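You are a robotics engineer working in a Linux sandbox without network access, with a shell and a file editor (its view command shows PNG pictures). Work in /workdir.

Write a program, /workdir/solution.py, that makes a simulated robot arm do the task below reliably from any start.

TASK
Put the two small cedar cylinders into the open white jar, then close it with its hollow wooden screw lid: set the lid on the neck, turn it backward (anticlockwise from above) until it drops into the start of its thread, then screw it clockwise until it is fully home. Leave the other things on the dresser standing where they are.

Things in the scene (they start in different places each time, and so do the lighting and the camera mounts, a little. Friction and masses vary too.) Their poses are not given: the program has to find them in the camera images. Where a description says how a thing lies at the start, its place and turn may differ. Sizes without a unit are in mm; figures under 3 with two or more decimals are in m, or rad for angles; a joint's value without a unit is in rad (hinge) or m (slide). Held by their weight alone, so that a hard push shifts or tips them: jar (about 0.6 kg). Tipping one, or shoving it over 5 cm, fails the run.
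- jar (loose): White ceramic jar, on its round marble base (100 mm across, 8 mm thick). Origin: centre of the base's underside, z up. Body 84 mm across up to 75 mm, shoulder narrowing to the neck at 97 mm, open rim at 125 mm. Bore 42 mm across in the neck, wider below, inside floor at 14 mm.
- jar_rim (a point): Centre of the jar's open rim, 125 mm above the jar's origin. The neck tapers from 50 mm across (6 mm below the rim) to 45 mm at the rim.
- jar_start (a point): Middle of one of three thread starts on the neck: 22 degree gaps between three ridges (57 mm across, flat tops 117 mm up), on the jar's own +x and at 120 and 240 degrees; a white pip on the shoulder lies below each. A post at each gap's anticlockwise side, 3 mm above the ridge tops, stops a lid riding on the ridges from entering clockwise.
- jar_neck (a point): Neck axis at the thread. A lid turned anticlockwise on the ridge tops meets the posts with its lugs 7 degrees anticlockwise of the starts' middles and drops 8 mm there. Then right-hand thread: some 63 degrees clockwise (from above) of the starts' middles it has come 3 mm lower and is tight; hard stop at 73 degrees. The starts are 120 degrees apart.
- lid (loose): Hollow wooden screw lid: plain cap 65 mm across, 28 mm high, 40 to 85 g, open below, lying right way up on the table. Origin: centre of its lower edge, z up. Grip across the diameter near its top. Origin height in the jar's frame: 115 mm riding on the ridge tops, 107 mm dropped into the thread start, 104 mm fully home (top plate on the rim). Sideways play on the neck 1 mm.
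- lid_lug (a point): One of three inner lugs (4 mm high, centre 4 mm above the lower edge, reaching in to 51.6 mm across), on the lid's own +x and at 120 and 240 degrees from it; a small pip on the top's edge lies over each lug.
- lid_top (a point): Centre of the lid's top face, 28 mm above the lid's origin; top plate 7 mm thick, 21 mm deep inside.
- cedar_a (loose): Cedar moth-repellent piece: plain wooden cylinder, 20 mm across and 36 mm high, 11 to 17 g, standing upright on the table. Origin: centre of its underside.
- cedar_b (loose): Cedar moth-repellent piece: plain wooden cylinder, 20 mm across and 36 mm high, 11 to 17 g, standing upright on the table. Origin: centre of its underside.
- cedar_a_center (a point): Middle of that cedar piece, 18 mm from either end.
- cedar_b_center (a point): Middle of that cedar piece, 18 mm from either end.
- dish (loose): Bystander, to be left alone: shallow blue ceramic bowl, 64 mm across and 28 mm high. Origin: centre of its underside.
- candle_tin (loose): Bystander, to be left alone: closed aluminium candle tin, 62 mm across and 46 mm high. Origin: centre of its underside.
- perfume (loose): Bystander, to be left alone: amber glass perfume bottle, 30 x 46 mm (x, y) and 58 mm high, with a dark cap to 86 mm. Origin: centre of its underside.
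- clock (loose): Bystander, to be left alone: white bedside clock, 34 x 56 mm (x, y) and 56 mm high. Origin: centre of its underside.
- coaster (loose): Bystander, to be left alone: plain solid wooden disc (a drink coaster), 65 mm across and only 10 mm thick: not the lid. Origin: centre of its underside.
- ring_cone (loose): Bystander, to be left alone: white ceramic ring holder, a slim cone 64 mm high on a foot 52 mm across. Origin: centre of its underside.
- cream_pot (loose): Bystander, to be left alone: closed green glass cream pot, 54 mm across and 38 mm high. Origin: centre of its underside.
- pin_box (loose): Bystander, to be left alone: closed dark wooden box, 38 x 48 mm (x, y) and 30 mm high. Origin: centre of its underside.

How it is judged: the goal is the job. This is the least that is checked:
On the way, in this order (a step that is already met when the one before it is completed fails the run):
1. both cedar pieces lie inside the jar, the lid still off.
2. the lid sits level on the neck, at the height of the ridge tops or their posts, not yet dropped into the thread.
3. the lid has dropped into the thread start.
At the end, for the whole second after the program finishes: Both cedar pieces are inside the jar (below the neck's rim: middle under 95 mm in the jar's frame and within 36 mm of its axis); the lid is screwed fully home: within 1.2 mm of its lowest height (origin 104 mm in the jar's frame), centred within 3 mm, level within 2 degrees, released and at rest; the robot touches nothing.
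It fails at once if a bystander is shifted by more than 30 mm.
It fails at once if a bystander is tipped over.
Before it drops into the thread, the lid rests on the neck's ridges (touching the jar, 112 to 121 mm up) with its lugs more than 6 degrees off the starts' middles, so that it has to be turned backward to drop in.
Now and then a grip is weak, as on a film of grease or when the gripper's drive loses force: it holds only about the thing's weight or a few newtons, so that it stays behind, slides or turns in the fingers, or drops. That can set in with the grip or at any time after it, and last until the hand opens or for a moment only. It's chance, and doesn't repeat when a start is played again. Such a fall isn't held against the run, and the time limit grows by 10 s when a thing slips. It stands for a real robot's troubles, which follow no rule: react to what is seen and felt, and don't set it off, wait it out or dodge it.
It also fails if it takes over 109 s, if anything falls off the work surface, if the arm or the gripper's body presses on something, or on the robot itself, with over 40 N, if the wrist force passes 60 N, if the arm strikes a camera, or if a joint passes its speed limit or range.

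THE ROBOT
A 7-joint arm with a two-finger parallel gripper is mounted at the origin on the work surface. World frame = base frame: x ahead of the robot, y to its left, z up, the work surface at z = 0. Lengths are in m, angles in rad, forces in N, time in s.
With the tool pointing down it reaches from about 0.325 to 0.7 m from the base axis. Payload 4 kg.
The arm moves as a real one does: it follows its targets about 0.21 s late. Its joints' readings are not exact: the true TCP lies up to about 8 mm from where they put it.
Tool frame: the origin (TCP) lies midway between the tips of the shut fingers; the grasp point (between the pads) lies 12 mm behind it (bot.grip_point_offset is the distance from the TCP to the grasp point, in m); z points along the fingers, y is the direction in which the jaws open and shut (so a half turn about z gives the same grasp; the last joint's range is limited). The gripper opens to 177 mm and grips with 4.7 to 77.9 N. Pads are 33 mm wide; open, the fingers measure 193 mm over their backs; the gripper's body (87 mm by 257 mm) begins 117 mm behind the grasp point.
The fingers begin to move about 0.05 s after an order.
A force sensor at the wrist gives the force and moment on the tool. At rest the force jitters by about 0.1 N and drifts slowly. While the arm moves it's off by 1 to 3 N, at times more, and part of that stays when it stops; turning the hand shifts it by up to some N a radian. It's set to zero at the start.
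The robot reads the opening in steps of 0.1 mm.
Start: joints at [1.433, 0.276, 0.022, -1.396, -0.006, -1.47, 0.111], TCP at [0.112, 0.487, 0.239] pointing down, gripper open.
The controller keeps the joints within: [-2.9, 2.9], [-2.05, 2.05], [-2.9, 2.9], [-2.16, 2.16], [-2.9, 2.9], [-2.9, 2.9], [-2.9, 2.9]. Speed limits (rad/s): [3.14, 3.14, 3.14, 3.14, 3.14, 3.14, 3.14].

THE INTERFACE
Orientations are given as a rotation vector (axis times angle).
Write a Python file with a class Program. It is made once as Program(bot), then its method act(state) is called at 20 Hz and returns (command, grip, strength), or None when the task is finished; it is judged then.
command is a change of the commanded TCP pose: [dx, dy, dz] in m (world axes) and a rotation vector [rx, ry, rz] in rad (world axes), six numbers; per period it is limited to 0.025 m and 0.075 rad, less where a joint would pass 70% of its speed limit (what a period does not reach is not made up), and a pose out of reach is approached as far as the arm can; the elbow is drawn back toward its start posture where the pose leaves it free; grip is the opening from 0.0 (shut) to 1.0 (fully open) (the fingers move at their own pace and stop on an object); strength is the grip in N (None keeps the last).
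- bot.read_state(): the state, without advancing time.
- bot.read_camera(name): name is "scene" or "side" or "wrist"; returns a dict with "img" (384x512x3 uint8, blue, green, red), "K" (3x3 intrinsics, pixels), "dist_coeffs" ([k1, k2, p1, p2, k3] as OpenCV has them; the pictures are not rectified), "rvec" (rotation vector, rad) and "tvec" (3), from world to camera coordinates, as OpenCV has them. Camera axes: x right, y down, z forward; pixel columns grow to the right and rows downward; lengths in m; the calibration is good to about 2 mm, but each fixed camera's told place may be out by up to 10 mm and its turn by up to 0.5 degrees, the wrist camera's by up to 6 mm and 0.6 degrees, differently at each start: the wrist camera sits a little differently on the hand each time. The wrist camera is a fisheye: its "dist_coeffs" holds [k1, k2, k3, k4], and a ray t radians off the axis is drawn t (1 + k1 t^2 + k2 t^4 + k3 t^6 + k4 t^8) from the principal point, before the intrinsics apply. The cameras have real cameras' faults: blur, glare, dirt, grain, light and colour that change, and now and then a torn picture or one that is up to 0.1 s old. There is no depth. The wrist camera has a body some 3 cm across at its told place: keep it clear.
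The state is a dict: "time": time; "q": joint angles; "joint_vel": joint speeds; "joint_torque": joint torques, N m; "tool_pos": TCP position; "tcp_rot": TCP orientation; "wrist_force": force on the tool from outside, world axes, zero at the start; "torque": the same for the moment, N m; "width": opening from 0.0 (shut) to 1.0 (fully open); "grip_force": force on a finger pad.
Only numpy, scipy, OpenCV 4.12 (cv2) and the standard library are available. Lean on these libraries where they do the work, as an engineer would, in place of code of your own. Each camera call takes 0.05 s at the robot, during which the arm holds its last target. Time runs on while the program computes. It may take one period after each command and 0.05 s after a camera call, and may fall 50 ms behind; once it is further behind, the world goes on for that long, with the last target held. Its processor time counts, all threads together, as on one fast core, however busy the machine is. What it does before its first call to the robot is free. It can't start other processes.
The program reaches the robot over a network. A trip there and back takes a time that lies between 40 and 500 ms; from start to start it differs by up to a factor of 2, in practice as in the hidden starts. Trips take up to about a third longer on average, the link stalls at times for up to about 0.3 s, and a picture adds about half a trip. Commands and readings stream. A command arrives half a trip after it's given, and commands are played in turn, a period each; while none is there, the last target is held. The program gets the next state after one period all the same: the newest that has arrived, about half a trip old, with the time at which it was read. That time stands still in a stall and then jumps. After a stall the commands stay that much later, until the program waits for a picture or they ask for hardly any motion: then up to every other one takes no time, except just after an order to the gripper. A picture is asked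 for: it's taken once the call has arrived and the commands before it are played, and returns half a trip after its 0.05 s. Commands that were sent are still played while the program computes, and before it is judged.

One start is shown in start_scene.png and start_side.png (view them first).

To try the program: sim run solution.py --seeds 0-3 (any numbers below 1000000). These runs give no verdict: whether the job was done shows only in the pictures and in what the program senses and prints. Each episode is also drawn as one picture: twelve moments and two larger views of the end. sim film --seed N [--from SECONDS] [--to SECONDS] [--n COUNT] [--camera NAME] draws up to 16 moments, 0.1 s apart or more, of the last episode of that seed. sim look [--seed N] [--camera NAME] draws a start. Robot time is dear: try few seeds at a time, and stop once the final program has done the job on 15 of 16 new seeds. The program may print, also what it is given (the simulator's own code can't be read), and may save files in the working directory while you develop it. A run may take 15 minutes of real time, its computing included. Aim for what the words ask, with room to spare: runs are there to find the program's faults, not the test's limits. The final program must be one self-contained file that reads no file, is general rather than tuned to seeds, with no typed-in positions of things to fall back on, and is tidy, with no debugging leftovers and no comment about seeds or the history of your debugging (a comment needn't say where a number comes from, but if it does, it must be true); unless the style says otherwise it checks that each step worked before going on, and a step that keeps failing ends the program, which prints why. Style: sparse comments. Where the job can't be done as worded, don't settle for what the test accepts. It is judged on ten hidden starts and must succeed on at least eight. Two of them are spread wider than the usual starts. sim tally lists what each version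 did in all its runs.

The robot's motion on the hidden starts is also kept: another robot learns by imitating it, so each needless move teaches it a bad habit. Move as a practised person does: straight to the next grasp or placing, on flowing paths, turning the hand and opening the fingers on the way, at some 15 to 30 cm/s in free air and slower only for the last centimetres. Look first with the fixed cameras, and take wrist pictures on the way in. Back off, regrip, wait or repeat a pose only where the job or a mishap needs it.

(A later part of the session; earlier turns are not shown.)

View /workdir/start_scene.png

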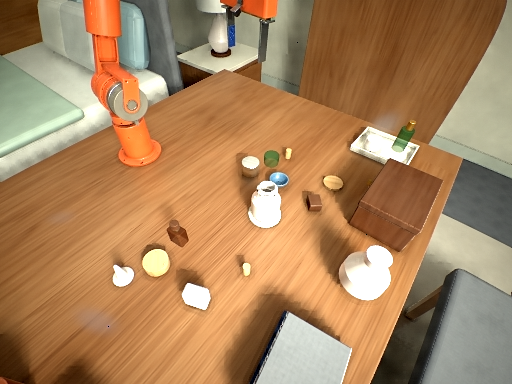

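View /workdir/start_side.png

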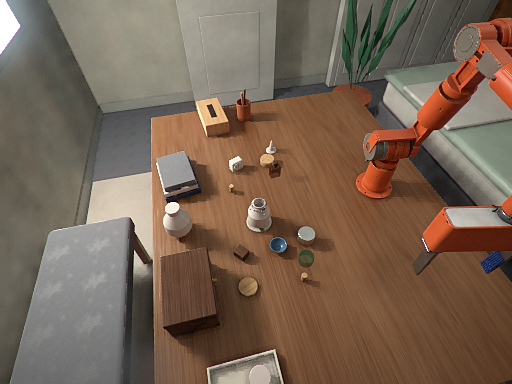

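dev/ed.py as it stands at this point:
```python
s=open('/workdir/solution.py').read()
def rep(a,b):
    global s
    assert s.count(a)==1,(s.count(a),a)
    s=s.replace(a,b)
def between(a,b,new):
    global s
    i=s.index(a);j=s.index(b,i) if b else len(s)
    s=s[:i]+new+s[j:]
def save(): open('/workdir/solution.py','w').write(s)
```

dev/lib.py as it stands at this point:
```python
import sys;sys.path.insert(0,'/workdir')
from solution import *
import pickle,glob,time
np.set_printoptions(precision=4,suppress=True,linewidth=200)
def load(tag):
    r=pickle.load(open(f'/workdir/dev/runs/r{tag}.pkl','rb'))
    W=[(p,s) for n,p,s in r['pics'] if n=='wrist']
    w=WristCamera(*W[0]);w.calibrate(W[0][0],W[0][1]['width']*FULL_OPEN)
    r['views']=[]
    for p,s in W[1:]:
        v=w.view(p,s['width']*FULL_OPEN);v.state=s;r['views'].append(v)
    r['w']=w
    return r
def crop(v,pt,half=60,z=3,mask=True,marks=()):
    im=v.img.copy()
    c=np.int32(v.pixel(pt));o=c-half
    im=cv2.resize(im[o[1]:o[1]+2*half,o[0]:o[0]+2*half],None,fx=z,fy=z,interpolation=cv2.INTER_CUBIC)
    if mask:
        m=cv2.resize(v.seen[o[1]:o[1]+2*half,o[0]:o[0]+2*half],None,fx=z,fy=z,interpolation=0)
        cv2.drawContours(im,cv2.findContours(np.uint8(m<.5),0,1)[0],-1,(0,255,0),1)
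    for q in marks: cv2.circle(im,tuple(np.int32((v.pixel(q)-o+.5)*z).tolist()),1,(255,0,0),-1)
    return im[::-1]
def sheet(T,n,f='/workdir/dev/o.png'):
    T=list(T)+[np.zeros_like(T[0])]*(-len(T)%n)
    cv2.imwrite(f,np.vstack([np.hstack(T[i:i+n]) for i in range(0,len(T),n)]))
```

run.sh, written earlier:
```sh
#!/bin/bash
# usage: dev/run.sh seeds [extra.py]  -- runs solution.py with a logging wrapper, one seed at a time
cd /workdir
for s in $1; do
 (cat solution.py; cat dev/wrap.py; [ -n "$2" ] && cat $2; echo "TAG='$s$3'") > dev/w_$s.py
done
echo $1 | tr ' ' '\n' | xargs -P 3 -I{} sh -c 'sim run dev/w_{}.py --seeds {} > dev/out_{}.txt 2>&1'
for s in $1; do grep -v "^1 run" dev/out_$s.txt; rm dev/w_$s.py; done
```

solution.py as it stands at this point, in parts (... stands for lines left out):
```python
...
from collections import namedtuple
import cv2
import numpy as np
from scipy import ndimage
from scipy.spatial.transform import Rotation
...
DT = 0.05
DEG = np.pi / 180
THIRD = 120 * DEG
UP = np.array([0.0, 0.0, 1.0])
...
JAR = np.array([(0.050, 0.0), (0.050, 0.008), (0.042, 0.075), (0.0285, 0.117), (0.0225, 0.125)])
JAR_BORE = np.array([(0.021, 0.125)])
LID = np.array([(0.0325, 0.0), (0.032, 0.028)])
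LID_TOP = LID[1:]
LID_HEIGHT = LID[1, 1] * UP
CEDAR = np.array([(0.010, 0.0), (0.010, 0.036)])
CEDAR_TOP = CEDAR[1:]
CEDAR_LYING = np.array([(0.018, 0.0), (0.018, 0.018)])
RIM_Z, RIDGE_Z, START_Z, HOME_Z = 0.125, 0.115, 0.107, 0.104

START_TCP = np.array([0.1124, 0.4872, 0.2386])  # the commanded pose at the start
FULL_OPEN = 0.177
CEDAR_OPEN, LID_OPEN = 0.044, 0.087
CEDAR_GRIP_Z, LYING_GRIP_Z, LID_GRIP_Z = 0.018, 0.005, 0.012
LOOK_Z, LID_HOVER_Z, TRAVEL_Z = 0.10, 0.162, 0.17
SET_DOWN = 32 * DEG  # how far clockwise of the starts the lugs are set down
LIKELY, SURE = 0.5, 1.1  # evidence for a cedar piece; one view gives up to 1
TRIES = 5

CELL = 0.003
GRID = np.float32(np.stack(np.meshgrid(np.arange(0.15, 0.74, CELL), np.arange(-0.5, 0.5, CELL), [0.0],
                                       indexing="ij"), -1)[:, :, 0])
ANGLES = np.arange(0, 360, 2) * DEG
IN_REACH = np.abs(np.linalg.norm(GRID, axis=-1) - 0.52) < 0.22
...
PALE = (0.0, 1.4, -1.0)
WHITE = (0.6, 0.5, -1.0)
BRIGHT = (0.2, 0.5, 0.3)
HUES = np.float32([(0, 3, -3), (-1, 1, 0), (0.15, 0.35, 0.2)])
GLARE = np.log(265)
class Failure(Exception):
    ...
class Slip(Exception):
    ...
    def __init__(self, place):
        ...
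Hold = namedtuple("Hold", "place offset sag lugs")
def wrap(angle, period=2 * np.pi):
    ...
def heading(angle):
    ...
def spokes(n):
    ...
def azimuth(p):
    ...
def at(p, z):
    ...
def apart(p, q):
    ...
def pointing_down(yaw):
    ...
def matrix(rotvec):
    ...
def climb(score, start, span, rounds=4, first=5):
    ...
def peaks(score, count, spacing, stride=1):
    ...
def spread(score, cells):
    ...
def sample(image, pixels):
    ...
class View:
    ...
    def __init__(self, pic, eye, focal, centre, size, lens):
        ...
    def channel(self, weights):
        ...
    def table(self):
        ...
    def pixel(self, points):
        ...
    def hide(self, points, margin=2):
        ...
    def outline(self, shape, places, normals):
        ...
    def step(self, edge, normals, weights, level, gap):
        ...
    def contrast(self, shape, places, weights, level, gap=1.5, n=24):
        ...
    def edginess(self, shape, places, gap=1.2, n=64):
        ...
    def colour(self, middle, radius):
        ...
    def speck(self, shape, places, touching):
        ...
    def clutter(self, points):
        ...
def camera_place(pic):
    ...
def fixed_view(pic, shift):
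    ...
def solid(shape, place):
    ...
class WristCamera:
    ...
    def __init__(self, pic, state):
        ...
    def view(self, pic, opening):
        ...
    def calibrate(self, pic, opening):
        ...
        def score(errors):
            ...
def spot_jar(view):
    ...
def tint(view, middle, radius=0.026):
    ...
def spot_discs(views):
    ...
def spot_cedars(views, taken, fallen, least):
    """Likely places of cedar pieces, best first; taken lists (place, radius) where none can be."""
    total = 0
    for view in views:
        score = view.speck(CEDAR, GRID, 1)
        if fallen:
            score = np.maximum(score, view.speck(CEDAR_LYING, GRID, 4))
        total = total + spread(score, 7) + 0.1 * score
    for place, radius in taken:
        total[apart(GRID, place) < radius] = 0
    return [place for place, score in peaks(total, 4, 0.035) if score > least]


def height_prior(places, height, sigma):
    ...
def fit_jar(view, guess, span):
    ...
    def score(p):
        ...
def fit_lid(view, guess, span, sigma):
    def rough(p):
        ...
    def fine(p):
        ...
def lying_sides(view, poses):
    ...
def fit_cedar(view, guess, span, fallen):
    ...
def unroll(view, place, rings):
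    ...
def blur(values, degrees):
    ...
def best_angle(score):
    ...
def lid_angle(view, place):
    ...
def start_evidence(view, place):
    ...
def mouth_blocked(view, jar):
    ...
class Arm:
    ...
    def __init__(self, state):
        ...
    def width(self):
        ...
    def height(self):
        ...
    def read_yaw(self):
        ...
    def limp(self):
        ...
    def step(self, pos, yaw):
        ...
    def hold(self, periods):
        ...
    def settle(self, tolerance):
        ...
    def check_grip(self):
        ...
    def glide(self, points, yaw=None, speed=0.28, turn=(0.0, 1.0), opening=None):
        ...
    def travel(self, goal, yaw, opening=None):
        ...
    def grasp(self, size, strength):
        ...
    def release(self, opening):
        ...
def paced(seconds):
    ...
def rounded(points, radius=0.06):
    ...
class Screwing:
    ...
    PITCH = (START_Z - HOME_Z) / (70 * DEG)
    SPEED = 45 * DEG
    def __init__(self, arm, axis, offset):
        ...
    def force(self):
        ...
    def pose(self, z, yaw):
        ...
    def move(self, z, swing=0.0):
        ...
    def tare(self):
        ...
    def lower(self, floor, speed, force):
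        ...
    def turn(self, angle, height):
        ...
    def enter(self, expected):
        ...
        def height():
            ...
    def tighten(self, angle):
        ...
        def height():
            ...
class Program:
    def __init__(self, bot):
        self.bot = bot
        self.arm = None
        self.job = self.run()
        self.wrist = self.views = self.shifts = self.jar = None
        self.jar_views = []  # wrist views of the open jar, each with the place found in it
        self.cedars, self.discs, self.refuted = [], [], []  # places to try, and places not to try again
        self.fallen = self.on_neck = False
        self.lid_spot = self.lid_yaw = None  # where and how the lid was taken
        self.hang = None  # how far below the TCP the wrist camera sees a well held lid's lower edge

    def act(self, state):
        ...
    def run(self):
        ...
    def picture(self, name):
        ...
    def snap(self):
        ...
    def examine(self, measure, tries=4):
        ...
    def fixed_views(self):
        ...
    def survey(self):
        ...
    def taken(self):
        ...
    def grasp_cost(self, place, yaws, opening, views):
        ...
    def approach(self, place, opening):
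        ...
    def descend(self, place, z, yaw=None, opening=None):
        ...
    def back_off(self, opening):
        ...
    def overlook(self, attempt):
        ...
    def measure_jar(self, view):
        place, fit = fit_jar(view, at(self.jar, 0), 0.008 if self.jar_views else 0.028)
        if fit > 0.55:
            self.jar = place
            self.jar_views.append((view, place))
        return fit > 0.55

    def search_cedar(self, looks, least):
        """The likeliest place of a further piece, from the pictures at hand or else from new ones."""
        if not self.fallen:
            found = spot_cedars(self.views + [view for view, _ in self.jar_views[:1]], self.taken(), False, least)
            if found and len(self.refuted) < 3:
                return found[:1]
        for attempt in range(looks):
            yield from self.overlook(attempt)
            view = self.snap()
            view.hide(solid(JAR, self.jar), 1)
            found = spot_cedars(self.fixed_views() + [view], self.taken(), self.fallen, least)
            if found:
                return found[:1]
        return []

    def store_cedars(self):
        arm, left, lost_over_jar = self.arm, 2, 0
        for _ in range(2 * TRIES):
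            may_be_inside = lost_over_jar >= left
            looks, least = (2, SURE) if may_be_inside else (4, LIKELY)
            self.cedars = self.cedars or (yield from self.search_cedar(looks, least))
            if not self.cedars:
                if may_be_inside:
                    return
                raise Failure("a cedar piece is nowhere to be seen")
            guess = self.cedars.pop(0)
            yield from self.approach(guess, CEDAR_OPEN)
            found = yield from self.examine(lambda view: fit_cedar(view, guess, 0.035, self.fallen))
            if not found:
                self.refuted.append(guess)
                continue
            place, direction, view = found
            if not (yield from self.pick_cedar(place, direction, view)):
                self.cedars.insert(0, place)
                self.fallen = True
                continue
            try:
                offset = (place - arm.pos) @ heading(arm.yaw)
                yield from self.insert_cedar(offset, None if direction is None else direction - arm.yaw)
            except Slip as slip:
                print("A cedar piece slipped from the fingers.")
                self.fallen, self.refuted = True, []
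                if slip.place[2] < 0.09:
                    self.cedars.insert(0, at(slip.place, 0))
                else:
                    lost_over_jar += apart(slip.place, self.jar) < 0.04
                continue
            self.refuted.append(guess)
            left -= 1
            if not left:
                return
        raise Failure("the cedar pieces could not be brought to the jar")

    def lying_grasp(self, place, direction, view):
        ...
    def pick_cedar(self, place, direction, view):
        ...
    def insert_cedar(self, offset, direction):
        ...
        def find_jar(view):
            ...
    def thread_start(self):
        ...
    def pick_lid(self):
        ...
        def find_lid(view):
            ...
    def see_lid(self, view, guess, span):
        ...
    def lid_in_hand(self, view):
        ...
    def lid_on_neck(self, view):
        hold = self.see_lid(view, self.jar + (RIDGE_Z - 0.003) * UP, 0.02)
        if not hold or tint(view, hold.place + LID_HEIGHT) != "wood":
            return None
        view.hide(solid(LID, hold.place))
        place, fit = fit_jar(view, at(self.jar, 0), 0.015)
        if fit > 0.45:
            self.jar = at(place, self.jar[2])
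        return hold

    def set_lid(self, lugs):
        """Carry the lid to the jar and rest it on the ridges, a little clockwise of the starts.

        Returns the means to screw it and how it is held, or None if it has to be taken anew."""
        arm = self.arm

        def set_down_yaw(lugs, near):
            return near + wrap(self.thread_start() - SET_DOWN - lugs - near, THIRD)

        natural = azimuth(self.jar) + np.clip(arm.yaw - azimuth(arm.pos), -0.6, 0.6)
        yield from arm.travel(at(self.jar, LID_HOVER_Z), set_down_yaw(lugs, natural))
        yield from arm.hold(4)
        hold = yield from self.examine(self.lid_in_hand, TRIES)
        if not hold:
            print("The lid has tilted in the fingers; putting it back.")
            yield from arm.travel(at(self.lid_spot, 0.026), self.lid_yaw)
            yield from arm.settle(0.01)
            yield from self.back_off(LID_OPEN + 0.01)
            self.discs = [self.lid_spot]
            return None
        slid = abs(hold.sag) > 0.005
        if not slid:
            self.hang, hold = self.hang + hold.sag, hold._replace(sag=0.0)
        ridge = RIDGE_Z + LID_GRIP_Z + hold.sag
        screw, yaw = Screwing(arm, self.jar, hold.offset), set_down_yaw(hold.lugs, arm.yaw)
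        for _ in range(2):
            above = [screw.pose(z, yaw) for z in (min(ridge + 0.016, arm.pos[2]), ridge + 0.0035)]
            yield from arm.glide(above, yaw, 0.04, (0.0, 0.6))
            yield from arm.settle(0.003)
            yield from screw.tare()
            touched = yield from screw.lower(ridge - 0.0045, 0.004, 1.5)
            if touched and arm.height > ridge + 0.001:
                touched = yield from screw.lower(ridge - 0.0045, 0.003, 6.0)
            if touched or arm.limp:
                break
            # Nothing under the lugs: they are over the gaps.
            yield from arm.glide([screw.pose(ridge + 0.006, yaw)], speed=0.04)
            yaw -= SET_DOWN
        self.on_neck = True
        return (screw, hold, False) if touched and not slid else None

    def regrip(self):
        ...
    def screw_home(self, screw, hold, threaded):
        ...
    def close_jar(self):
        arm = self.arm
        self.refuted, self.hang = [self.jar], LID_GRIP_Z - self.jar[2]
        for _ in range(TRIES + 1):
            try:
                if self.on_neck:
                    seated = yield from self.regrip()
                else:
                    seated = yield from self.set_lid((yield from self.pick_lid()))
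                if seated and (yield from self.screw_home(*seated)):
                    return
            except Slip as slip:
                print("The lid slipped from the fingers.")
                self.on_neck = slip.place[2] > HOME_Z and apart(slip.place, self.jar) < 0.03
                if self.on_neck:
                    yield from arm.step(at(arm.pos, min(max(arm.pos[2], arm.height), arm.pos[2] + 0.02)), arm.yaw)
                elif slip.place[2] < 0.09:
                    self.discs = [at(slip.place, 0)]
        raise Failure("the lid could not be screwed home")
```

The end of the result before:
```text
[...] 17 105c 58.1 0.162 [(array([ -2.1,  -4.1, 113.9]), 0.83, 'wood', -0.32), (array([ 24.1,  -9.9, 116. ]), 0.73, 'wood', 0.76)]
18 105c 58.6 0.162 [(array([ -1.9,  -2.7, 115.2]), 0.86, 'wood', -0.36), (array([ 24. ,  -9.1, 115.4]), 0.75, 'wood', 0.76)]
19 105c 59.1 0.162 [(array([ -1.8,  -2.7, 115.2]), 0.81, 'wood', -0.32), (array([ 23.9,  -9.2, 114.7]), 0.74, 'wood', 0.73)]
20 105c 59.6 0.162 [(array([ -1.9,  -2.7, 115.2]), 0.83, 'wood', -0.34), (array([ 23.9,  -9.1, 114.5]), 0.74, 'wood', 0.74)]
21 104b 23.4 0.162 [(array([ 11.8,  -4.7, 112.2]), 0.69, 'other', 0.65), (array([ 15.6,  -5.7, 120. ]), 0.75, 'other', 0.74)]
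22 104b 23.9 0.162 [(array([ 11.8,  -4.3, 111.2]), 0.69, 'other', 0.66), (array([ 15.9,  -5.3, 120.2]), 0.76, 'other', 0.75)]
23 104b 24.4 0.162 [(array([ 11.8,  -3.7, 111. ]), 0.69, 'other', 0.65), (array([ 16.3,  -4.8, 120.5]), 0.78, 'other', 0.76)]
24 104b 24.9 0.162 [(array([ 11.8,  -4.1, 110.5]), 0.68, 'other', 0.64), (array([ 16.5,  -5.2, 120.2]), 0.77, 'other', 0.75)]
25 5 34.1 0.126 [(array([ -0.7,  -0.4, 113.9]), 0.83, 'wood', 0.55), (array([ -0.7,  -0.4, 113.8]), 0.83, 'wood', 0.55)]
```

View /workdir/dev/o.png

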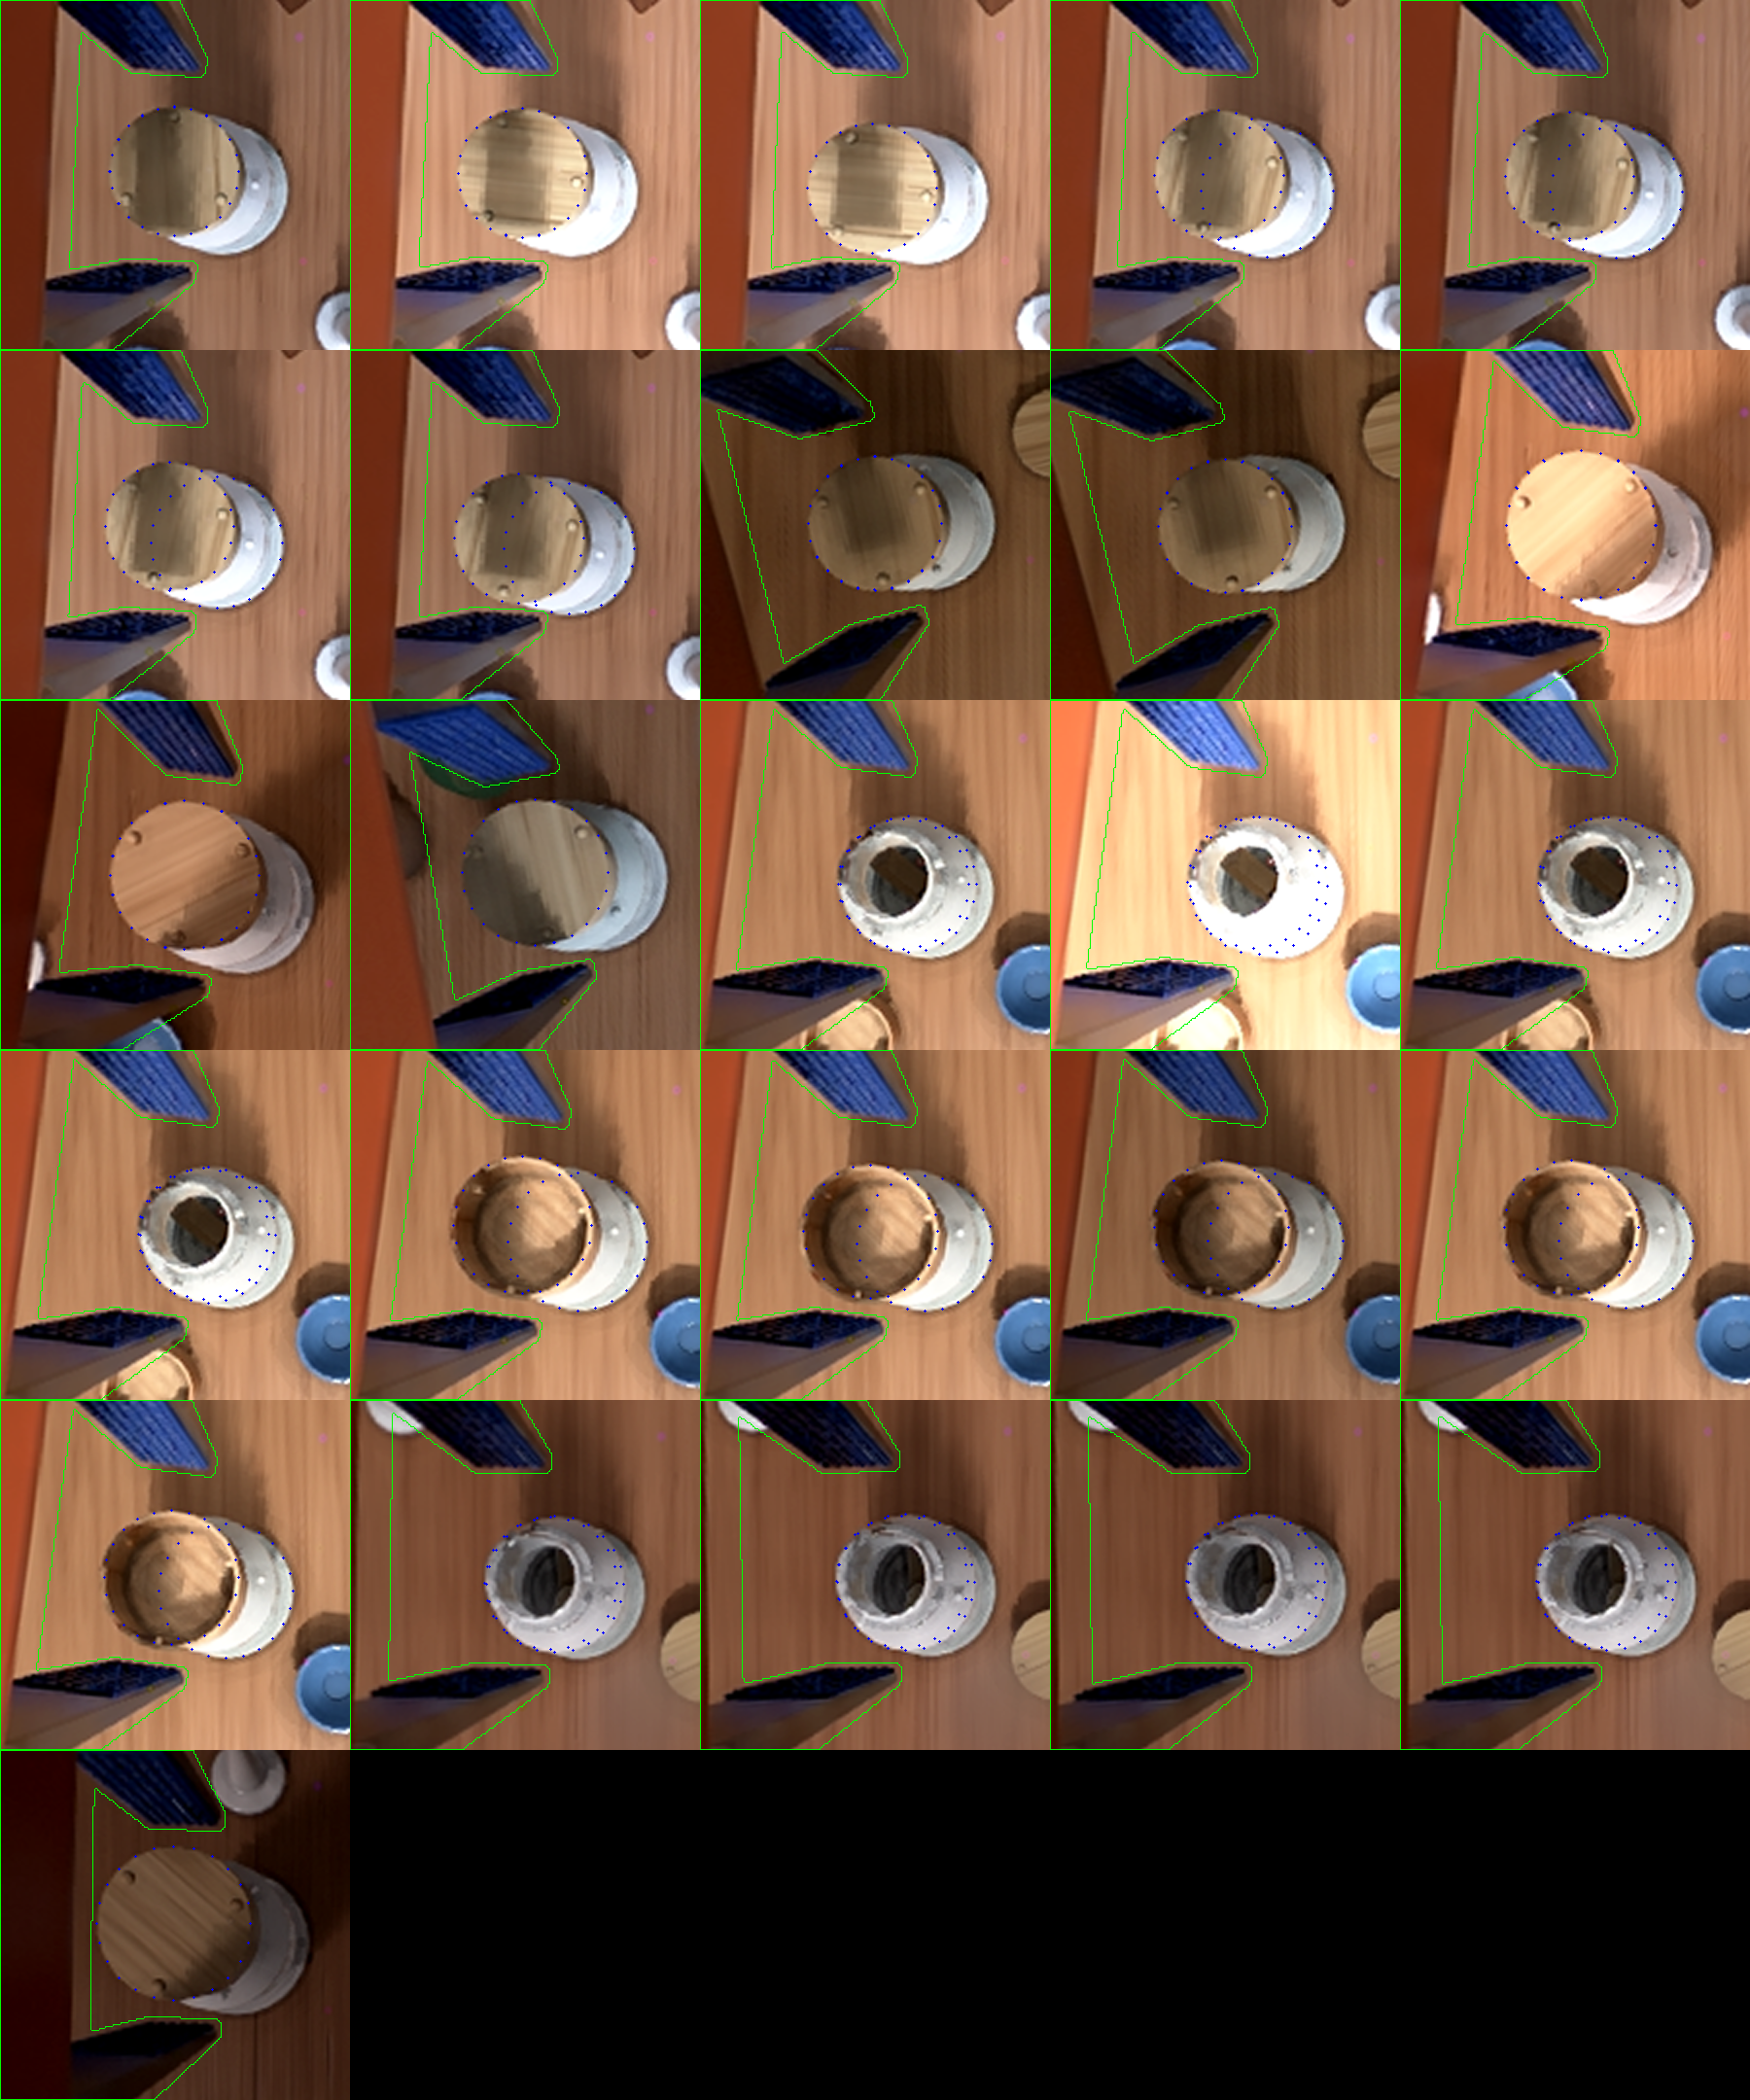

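```bash
cd /workdir/dev && python - <<'E'
from ed import *
rep("""            self.jar = place
            self.jar_views.append((view, place))
""","""            self.jar_views.append((view, place))
            self.jar = at(place, np.median([p[2] for _, p in self.jar_views]))
""")
rep("(RIDGE_Z - 0.003) * UP, 0.02)","(RIDGE_Z - 0.003) * UP, 0.008)")
rep("self.refuted, self.hang = [self.jar], LID_GRIP_Z - self.jar[2]","self.refuted, self.hang = [self.jar], LID_HANG - self.jar[2]")
rep("LOOK_Z, LID_HOVER_Z","LID_HANG = 0.0137  # from the TCP down to a well held lid's lower edge, as the wrist camera sees it\nLOOK_Z, LID_HOVER_Z")
rep("self.hang = None  # how far below the TCP the wrist camera sees a well held lid's lower edge","self.hang = LID_HANG")
rep("slid = abs(hold.sag) > 0.005","slid = abs(hold.sag) > 0.004")
save()
E
cd ..; sim film --seed 111 --from 7.3 --to 8.8 --n 16 --camera side
```

```text
picture: /workdir/pics/part_5_111.png
```

View /workdir/pics/part_5_111.png

```bash
cd /workdir/dev && cat > t6.py <<'E'
from lib import *
r=load('111g')
T=[]
for v in r['views']:
    s=v.state
    if apart(s['tool_pos'],r['jar'])<.02: 
        print(s['time'],s['tool_pos']); T.append(crop(v,r['jar']+.11*UP,50,4,mask=False))
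sheet(T,4,'/workdir/dev/o2.png')
E
python t6.py
```

View /workdir/dev/o2.png

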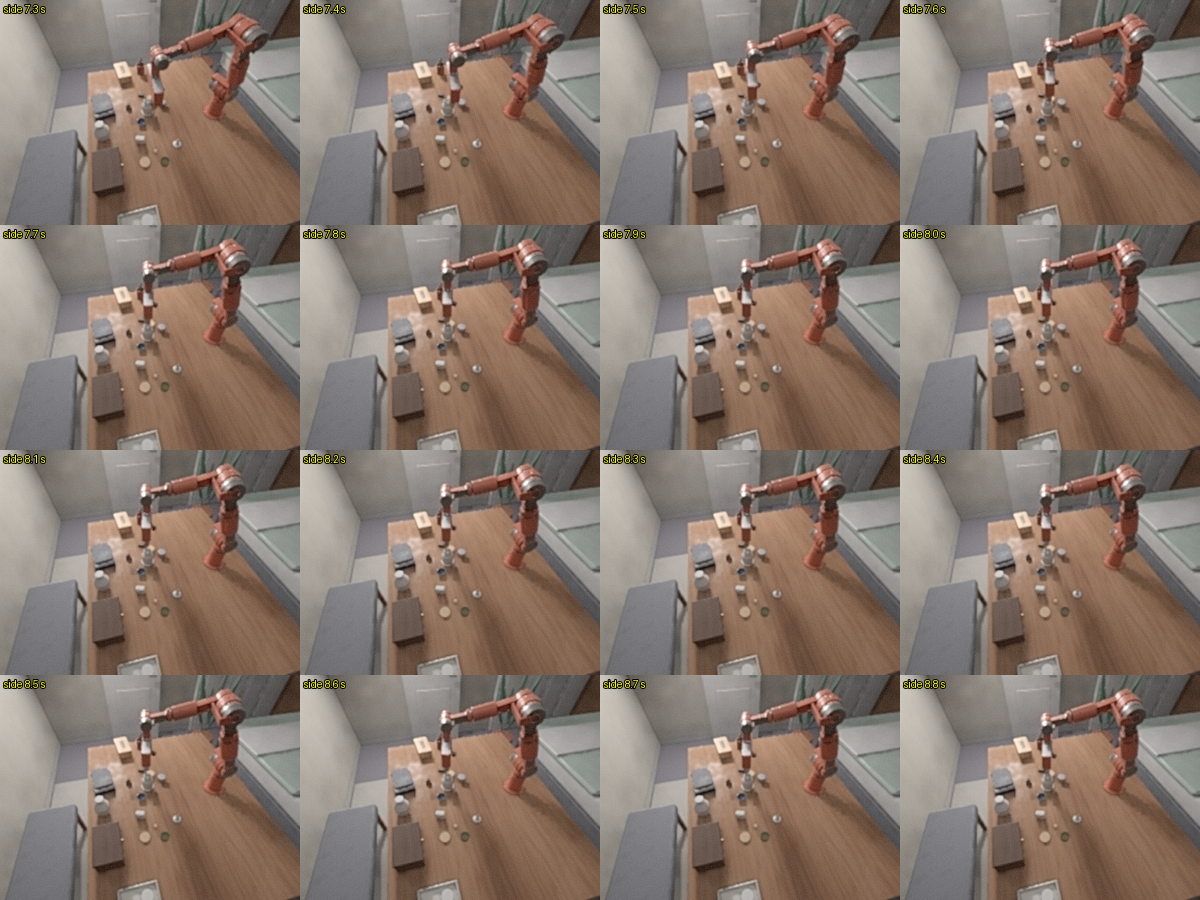

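```text
8.025 [ 0.4982 -0.1265  0.1701]
14.9833 [ 0.4959 -0.1189  0.1702]
16.4917 [ 0.4966 -0.1198  0.1308]
17.7583 [ 0.4965 -0.1198  0.2092]
```

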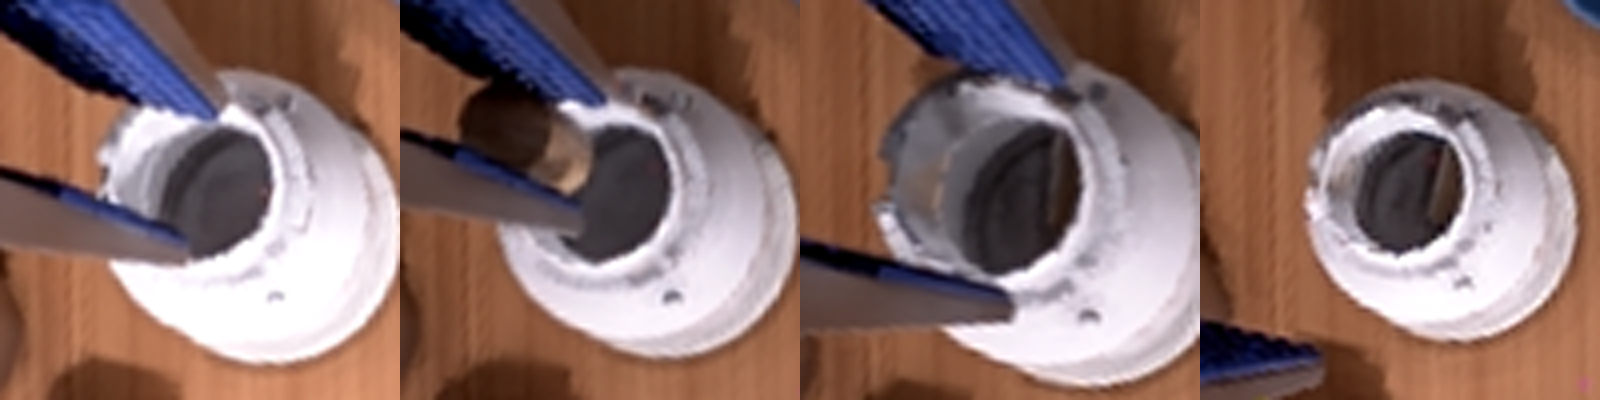

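```bash
cd /workdir/dev && cat > t7.py <<'E'
from lib import *
r=load('111g')
T=[v.img[::-1] for v in r['views'] if v.state['tool_pos'][2]>.2][:4]
F=[p for n,p,s in r['pics'] if n!='wrist']
print(len(F))
A=np.hstack([cv2.resize(t,(800,800)) for t in T[:2]])
B=np.hstack([cv2.resize(np.rot90(fixed_view(p,0).img[100:600]).copy(),(800,616)) for p in F[0:2]])
C=np.hstack([cv2.resize(np.rot90(fixed_view(p,0).img[100:600]).copy(),(800,616)) for p in F[-2:]])
cv2.imwrite('o.png',np.vstack([A,B,C]))
E
python t7.py
```

View /workdir/dev/o.png

```text
24
```

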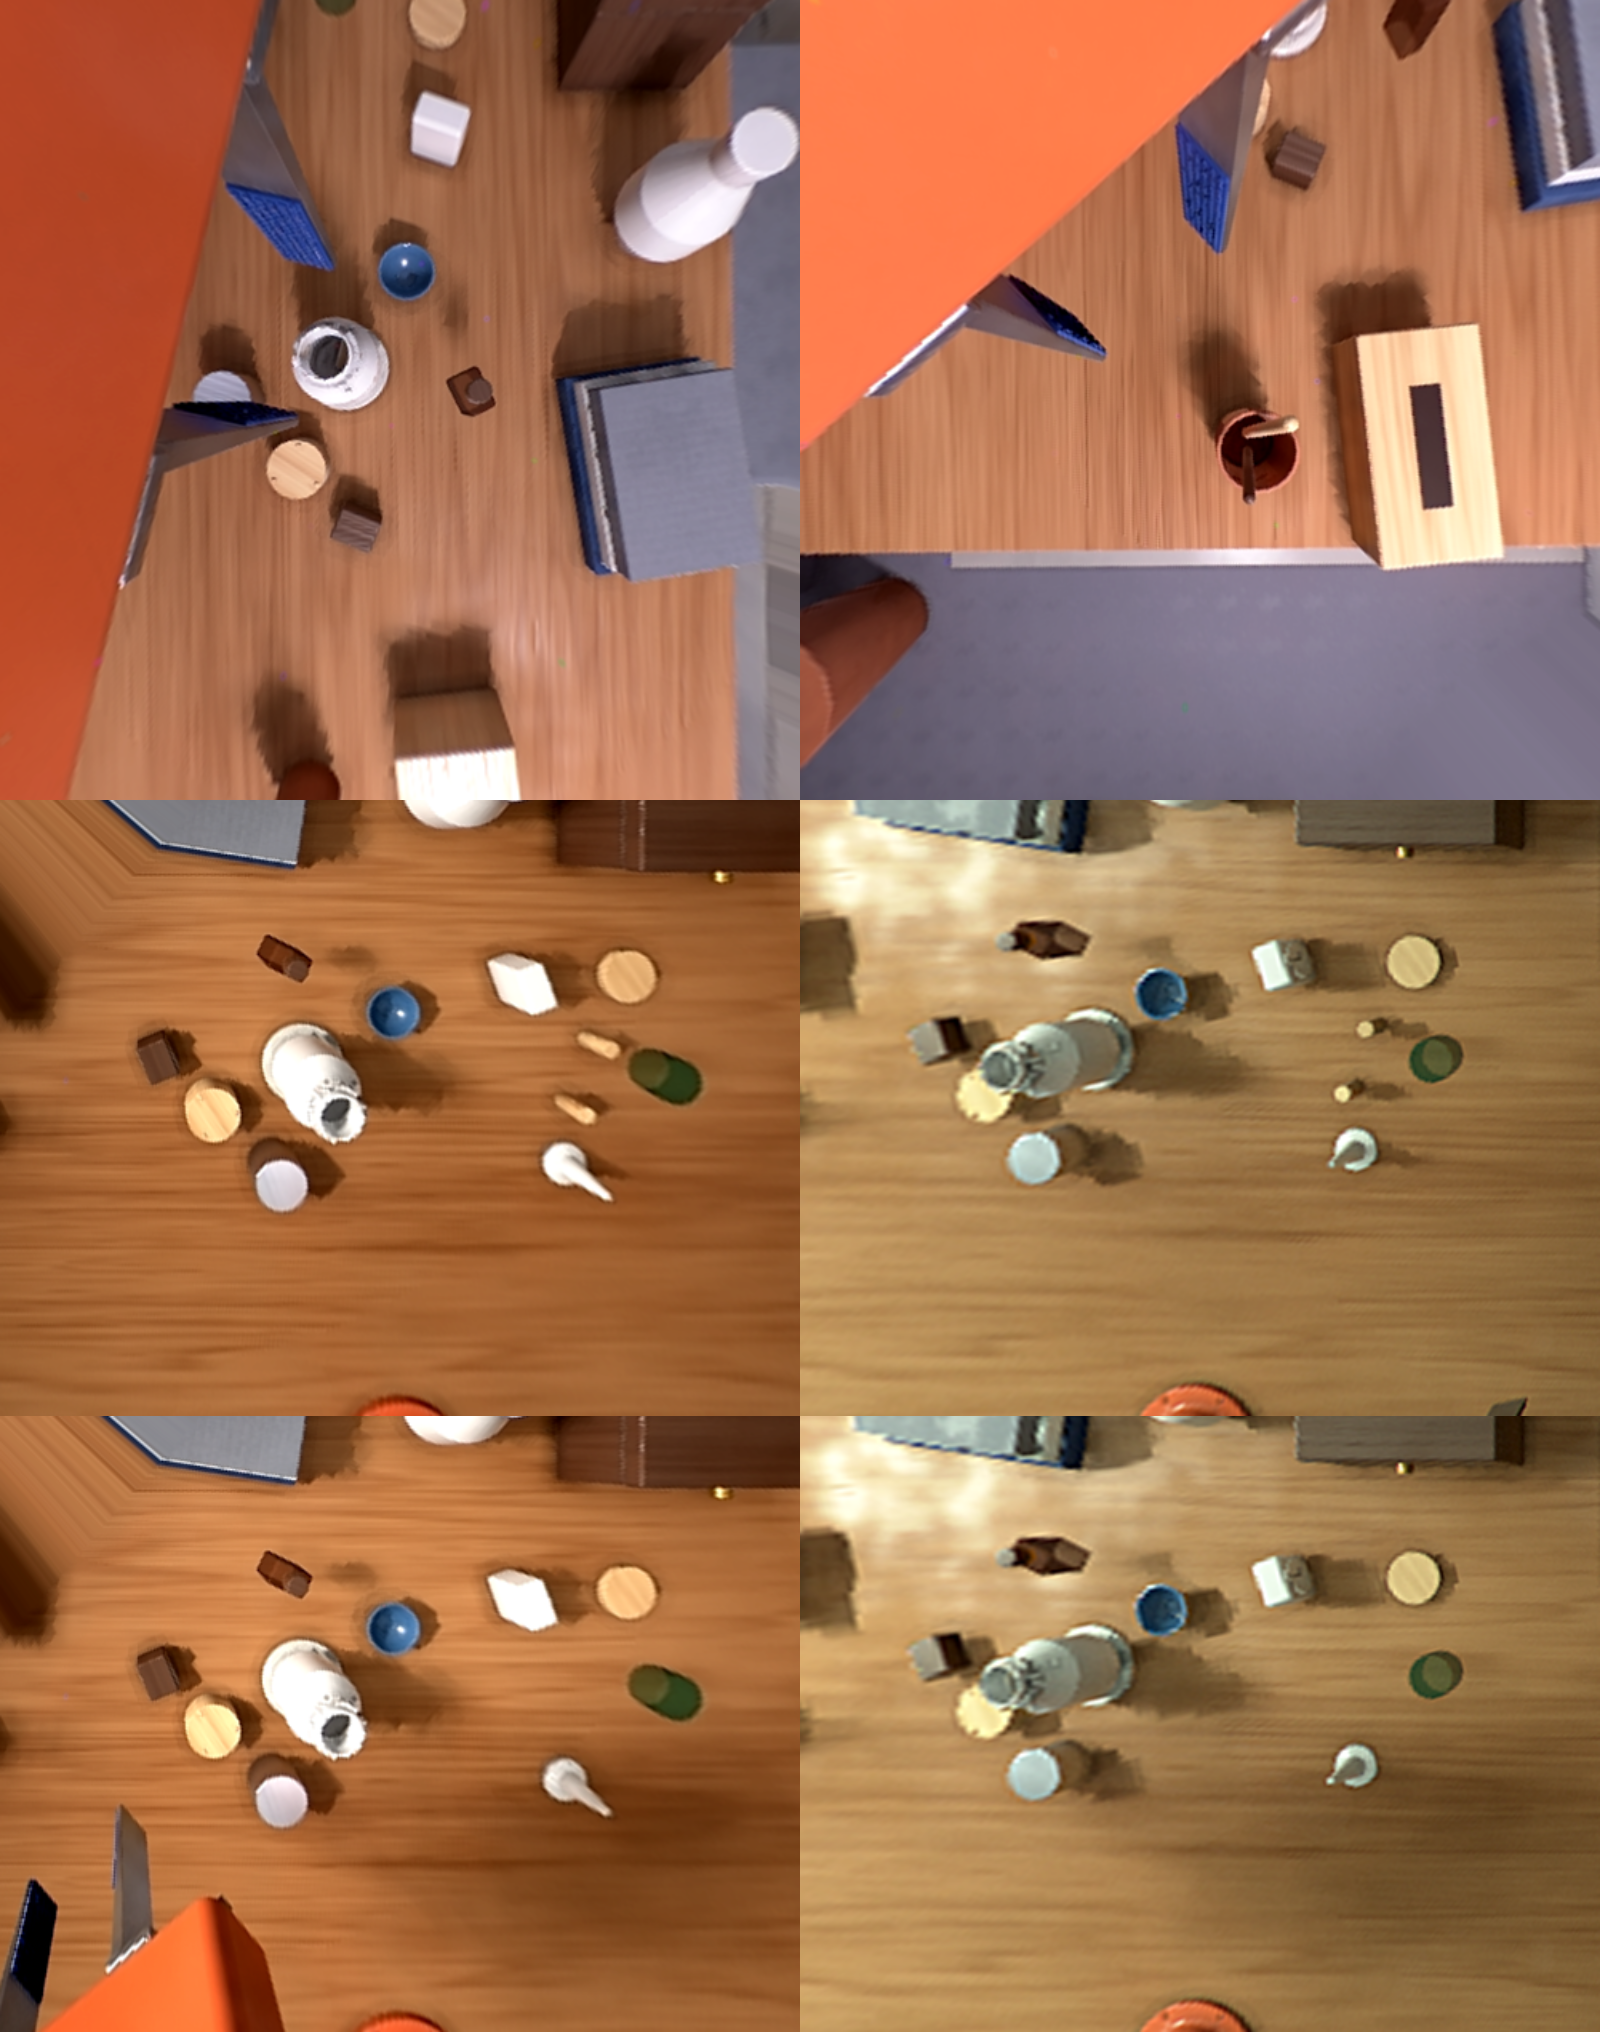

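```bash
cd /workdir/dev && grep -h "search_cedar\|fit_cedar (" out_114i.txt out_103a.txt out_108a.txt out_113a.txt| sed "s/array//g; s/  */ /g"; cat > t8.py <<'E'
from lib import *
import solution as S
for tag in ['111g','114i','103a','108a','113a']:
    r=load(tag); P=r['pics']
    F=[p for n,p,s in P if n!='wrist']
    vs=[fixed_view(p,0) for p in F[:2]]; (a,_),(b,_)=[spot_jar(v) for v in vs]; sh=[(b-a)/2,(a-b)/2]
    for v,s in zip(vs,sh): v.eye=v.eye+s; v.hide(solid(JAR,r['jar']),1)
    discs=spot_discs(vs)
    for i,(n,p,s) in enumerate(P):
        if n=='scene' and i>4:
            w=r['w'].view(P[i-1][1],P[i-1][2]['width']*FULL_OPEN)
            V=[fixed_view(P[i+k][1],sh[k]) for k in (0,1)]+[w]
            for v in V: v.hide(solid(JAR,r['jar']),1)
            taken=[(r['jar'],.056)]+[(d,.036) for d in discs[:2]]
            t=time.process_time()
            total=0
            for v in V:
                sc=np.maximum(v.speck(CEDAR,GRID,1),v.speck(CEDAR_LYING,GRID,4)); total=total+spread(sc,7)+.1*sc
            for q,rad in taken: total[apart(GRID,q)<rad]=0
            t1=time.process_time()
            out=[]
            for q,sc in peaks(total,8,.035):
                if sc>.5:
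                    fs=[fit_cedar(v,q,.02,True) for v in V]
                    out.append('%d,%d:%.1f:%s'%(q[0]*1e3,q[1]*1e3,sc,''.join('-' if f is None else 'U' if f[1] is None else 'L' for f in fs)))
            print(tag,round(s['time'],1),' '.join(out),round(t1-t,2),round(time.process_time()-t1,2))
E
python t8.py
```

```text
 3.9 fit_cedar (([506.4, 88.1, 0. ]), ([-0.6, 0.1]), None)
 8.0 fit_cedar (([ 573. , -158.6, 0. ]), ([ 9. , -0.6]), None)
 14.0 search_cedar [([ 0.60000002, -0.053 , 0. ])]
 18.5 search_cedar [([0.477, 0.1 , 0. ])]
 20.6 fit_cedar (([475.6, 104.8, 0. ]), ([-1.4, 4.8]), -0.5726861608106395)
 3.8 fit_cedar (([416.1, 209.6, 0. ]), ([-0.9, 7.6]), None)
 9.2 search_cedar [0.66299999 0.214 0. ]
 11.8 fit_cedar (([674.2, 242. , 0. ]), ([11.3, 28. ]), None)
 15.6 fit_cedar (([673., 240., 0.]), ([-0.4, 0. ]), None)
 27.7 search_cedar [0.426 0.07 0. ]
 30.5 fit_cedar (([428.7, 82.5, 0. ]), ([ 2.7, 12.5]), 1.2599095537834064)
 5.1 fit_cedar (([ 381.8, -196. , 0. ]), ([ 0.8, -2. ]), None)
 10.3 search_cedar [ 0.52499998 -0.15800001 0. ]
 12.5 fit_cedar (([ 546.6, -152.4, 0. ]), ([21.6, 5.6]), None)
 22.3 search_cedar [ 0.456 -0.122 0. ]
 24.3 fit_cedar (([ 454.9, -118. , 0. ]), ([-1.1, 4. ]), 1.2599095537834064)
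 4.2 fit_cedar (([497.7, 175.4, 0. ]), ([-0.2, 3.4]), None)
 9.6 fit_cedar (([ 394. , -303.1, 0. ]), ([1. , 7.9]), None)
 17.1 search_cedar [([0.52200001, 0.097 , 0. ])]
 19.2 fit_cedar (([522.6, 107.3, 0. ]), ([ 0.6, 10.3]), None)
111g 18.1 372,-500:1.4:-L- 375,-463:1.1:--- 446,-280:1.1:--- 437,-145:1.0:U-- 414,-250:1.0:-L- 575,270:1.0:--- 479,-259:1.0:-U- 486,-337:0.9:--- 1.89 0.96
111g 24.7 446,-284:1.1:-L- 414,-250:1.0:-L- 437,-145:1.0:U-- 693,-128:0.9:--- 606,-172:0.9:--- 479,-259:0.9:--- 492,-335:0.8:--- 546,-149:0.7:--- 1.63 1.0
111g 27.7 446,-284:1.2:-L- 414,-250:1.0:-L- 437,-145:0.9:U-- 551,-134:0.9:--- 479,-259:0.9:--- 488,-335:0.9:--- 441,-335:0.8:--- 620,97:0.8:--- 1.43 1.06
111g 33.6 444,-284:1.2:-L- 437,-145:1.0:U-- 414,-250:1.0:-L- 446,-326:0.9:--- 476,-266:0.9:--- 486,-331:0.8:--- 441,-361:0.8:--- 546,-149:0.7:--- 1.45 1.28
111g 36.7 446,-284:1.2:-L- 566,-82:1.1:--- 414,-250:1.0:-L- 549,-140:1.0:--- 398,193:0.9:--- 479,-259:0.9:--- 437,-145:0.8:U-- 492,-335:0.8:--- 1.43 1.21
111g 43.5 479,-463:1.2:-L- 524,-485:1.2:-L- 560,229:1.1:--- 518,-449:1.1:-L- 492,-185:1.1:--- 437,-151:1.1:U-- 414,-250:1.0:-L- 467,-430:1.0:-L- 1.49 1.12
111g 50.9 453,-284:1.8:-LU 414,-250:1.0:-L- 437,-145:0.9:U-- 308,-500:0.9:L-- 479,-259:0.8:--U 444,-344:0.8:--- 606,-172:0.8:--- 564,-400:0.8:--- 1.66 1.02
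111g 56.5 446,-284:1.2:-L- 437,-151:1.1:U-- 414,-250:1.0:-L- 444,-337:0.9:--- 479,-259:0.9:--- 606,-166:0.8:--- 486,-328:0.8:--- 566,-400:0.8:--- 1.35 1.04
111g 59.2 444,-284:1.2:-L- 593,234:1.2:--- 414,-250:1.0:-L- 441,-340:0.9:--- 575,-86:0.9:--- 549,-143:0.9:--- 479,-259:0.9:--- 405,195:0.8:--- 1.85 1.11
111g 65.9 456,-287:1.3:-L- 446,-368:1.1:--- 486,-344:1.1:-L- 368,-481:1.1:-U- 609,-4:1.1:-U- 518,-356:1.0:-U- 321,-485:1.0:-L- 201,-493:1.0:-L- 1.55 1.08
111g 73.1 414,-230:1.8:-L- 462,-275:1.8:--- 437,-145:1.0:U-- 444,-331:0.9:--- 602,-170:0.9:--- 419,-266:0.9:-L- 555,-92:0.9:--- 488,-337:0.9:--- 1.63 1.21
114i 13.8 600,-56:1.8:--- 660,138:1.3:--- 609,-104:1.2:--- 432,-307:1.2:--- 492,112:1.1:-L- 449,-421:1.0:--- 456,112:1.0:-L- 584,-421:1.0:--- 1.37 1.21
114i 18.3 476,100:2.0:UU- 609,-104:1.5:--- 602,-61:1.4:--- 432,-307:1.2:--- 660,138:1.2:--- 509,-245:1.1:-L- 453,-391:1.1:-U- 453,-497:1.0:--- 1.57 1.26
103a 8.8 677,234:3.1:UUU 423,75:1.6:UL- 666,268:1.5:--U 470,-241:1.5:--- 449,-449:1.4:-U- 629,303:1.3:--- 582,316:1.2:--- 384,-247:1.1:--- 1.35 1.25
103a 27.4 704,-200:1.7:--- 432,67:1.7:UL- 465,-238:1.4:-L- 467,-340:1.2:-L- 624,298:1.2:--- 393,-331:1.2:--- 335,-451:1.1:--- 587,298:1.1:--- 1.28 1.05
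108a 10.0 551,-158:2.5:ULU 507,-301:1.5:--- 578,-134:1.2:-U- 456,-125:1.2:L-- 518,-145:1.2:U-U 671,123:1.1:--- 518,72:1.1:--U 437,337:1.1:--- 1.59 1.13
108a 21.9 458,-125:1.9:U-L 474,-301:1.4:--- 660,-43:1.4:--- 671,123:1.3:--- 303,-10:1.1:--- 522,-386:1.1:-U- 279,136:1.1:--- 504,-280:1.0:--- 1.37 1.22
113a 16.8 522,97:2.0:UU- 462,-469:1.3:-L- 375,150:1.2:--- 389,310:1.1:--- 606,-92:1.1:--- 405,456:1.1:--- 398,264:1.0:L-- 335,21:1.0:U-- 1.47 1.09
```

```bash
cd /workdir/dev && python - <<'E'
from ed import *
between("    def search_cedar","    def store_cedars",'''    def search_cedar(self, looks):
        """The likeliest place of a further piece, from the pictures at hand or else from new ones."""
        if not self.fallen:
            found = spot_cedars(self.views + [view for view, _ in self.jar_views[:1]], self.taken(), False, LIKELY)
            if found and len(self.refuted) < 3:
                return found[:1]
        for attempt in range(looks):
            yield from self.overlook(attempt)
            view = self.snap()
            view.hide(solid(JAR, self.jar), 1)
            views = self.fixed_views() + [view]
            found = spot_cedars(views, self.taken(), self.fallen, LIKELY)
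            votes = [sum(fit_cedar(v, place, 0.02, self.fallen) is not None for v in views) for place in found]
            if max(votes, default=0) >= (2 if attempt < 2 else 1):
                return [found[np.argmax(votes)]]
        return []

''')
rep("""            looks, least = (2, SURE) if may_be_inside else (4, LIKELY)
            self.cedars = self.cedars or (yield from self.search_cedar(looks, least))
""","""            self.cedars = self.cedars or (yield from self.search_cedar(2 if may_be_inside else 4))
""")
rep("peaks(total, 4, 0.035)","peaks(total, 6, 0.035)")
save()
E
./run.sh "115x 111g 117i" >/dev/null 2>&1 & sleep 0; wait; true
```

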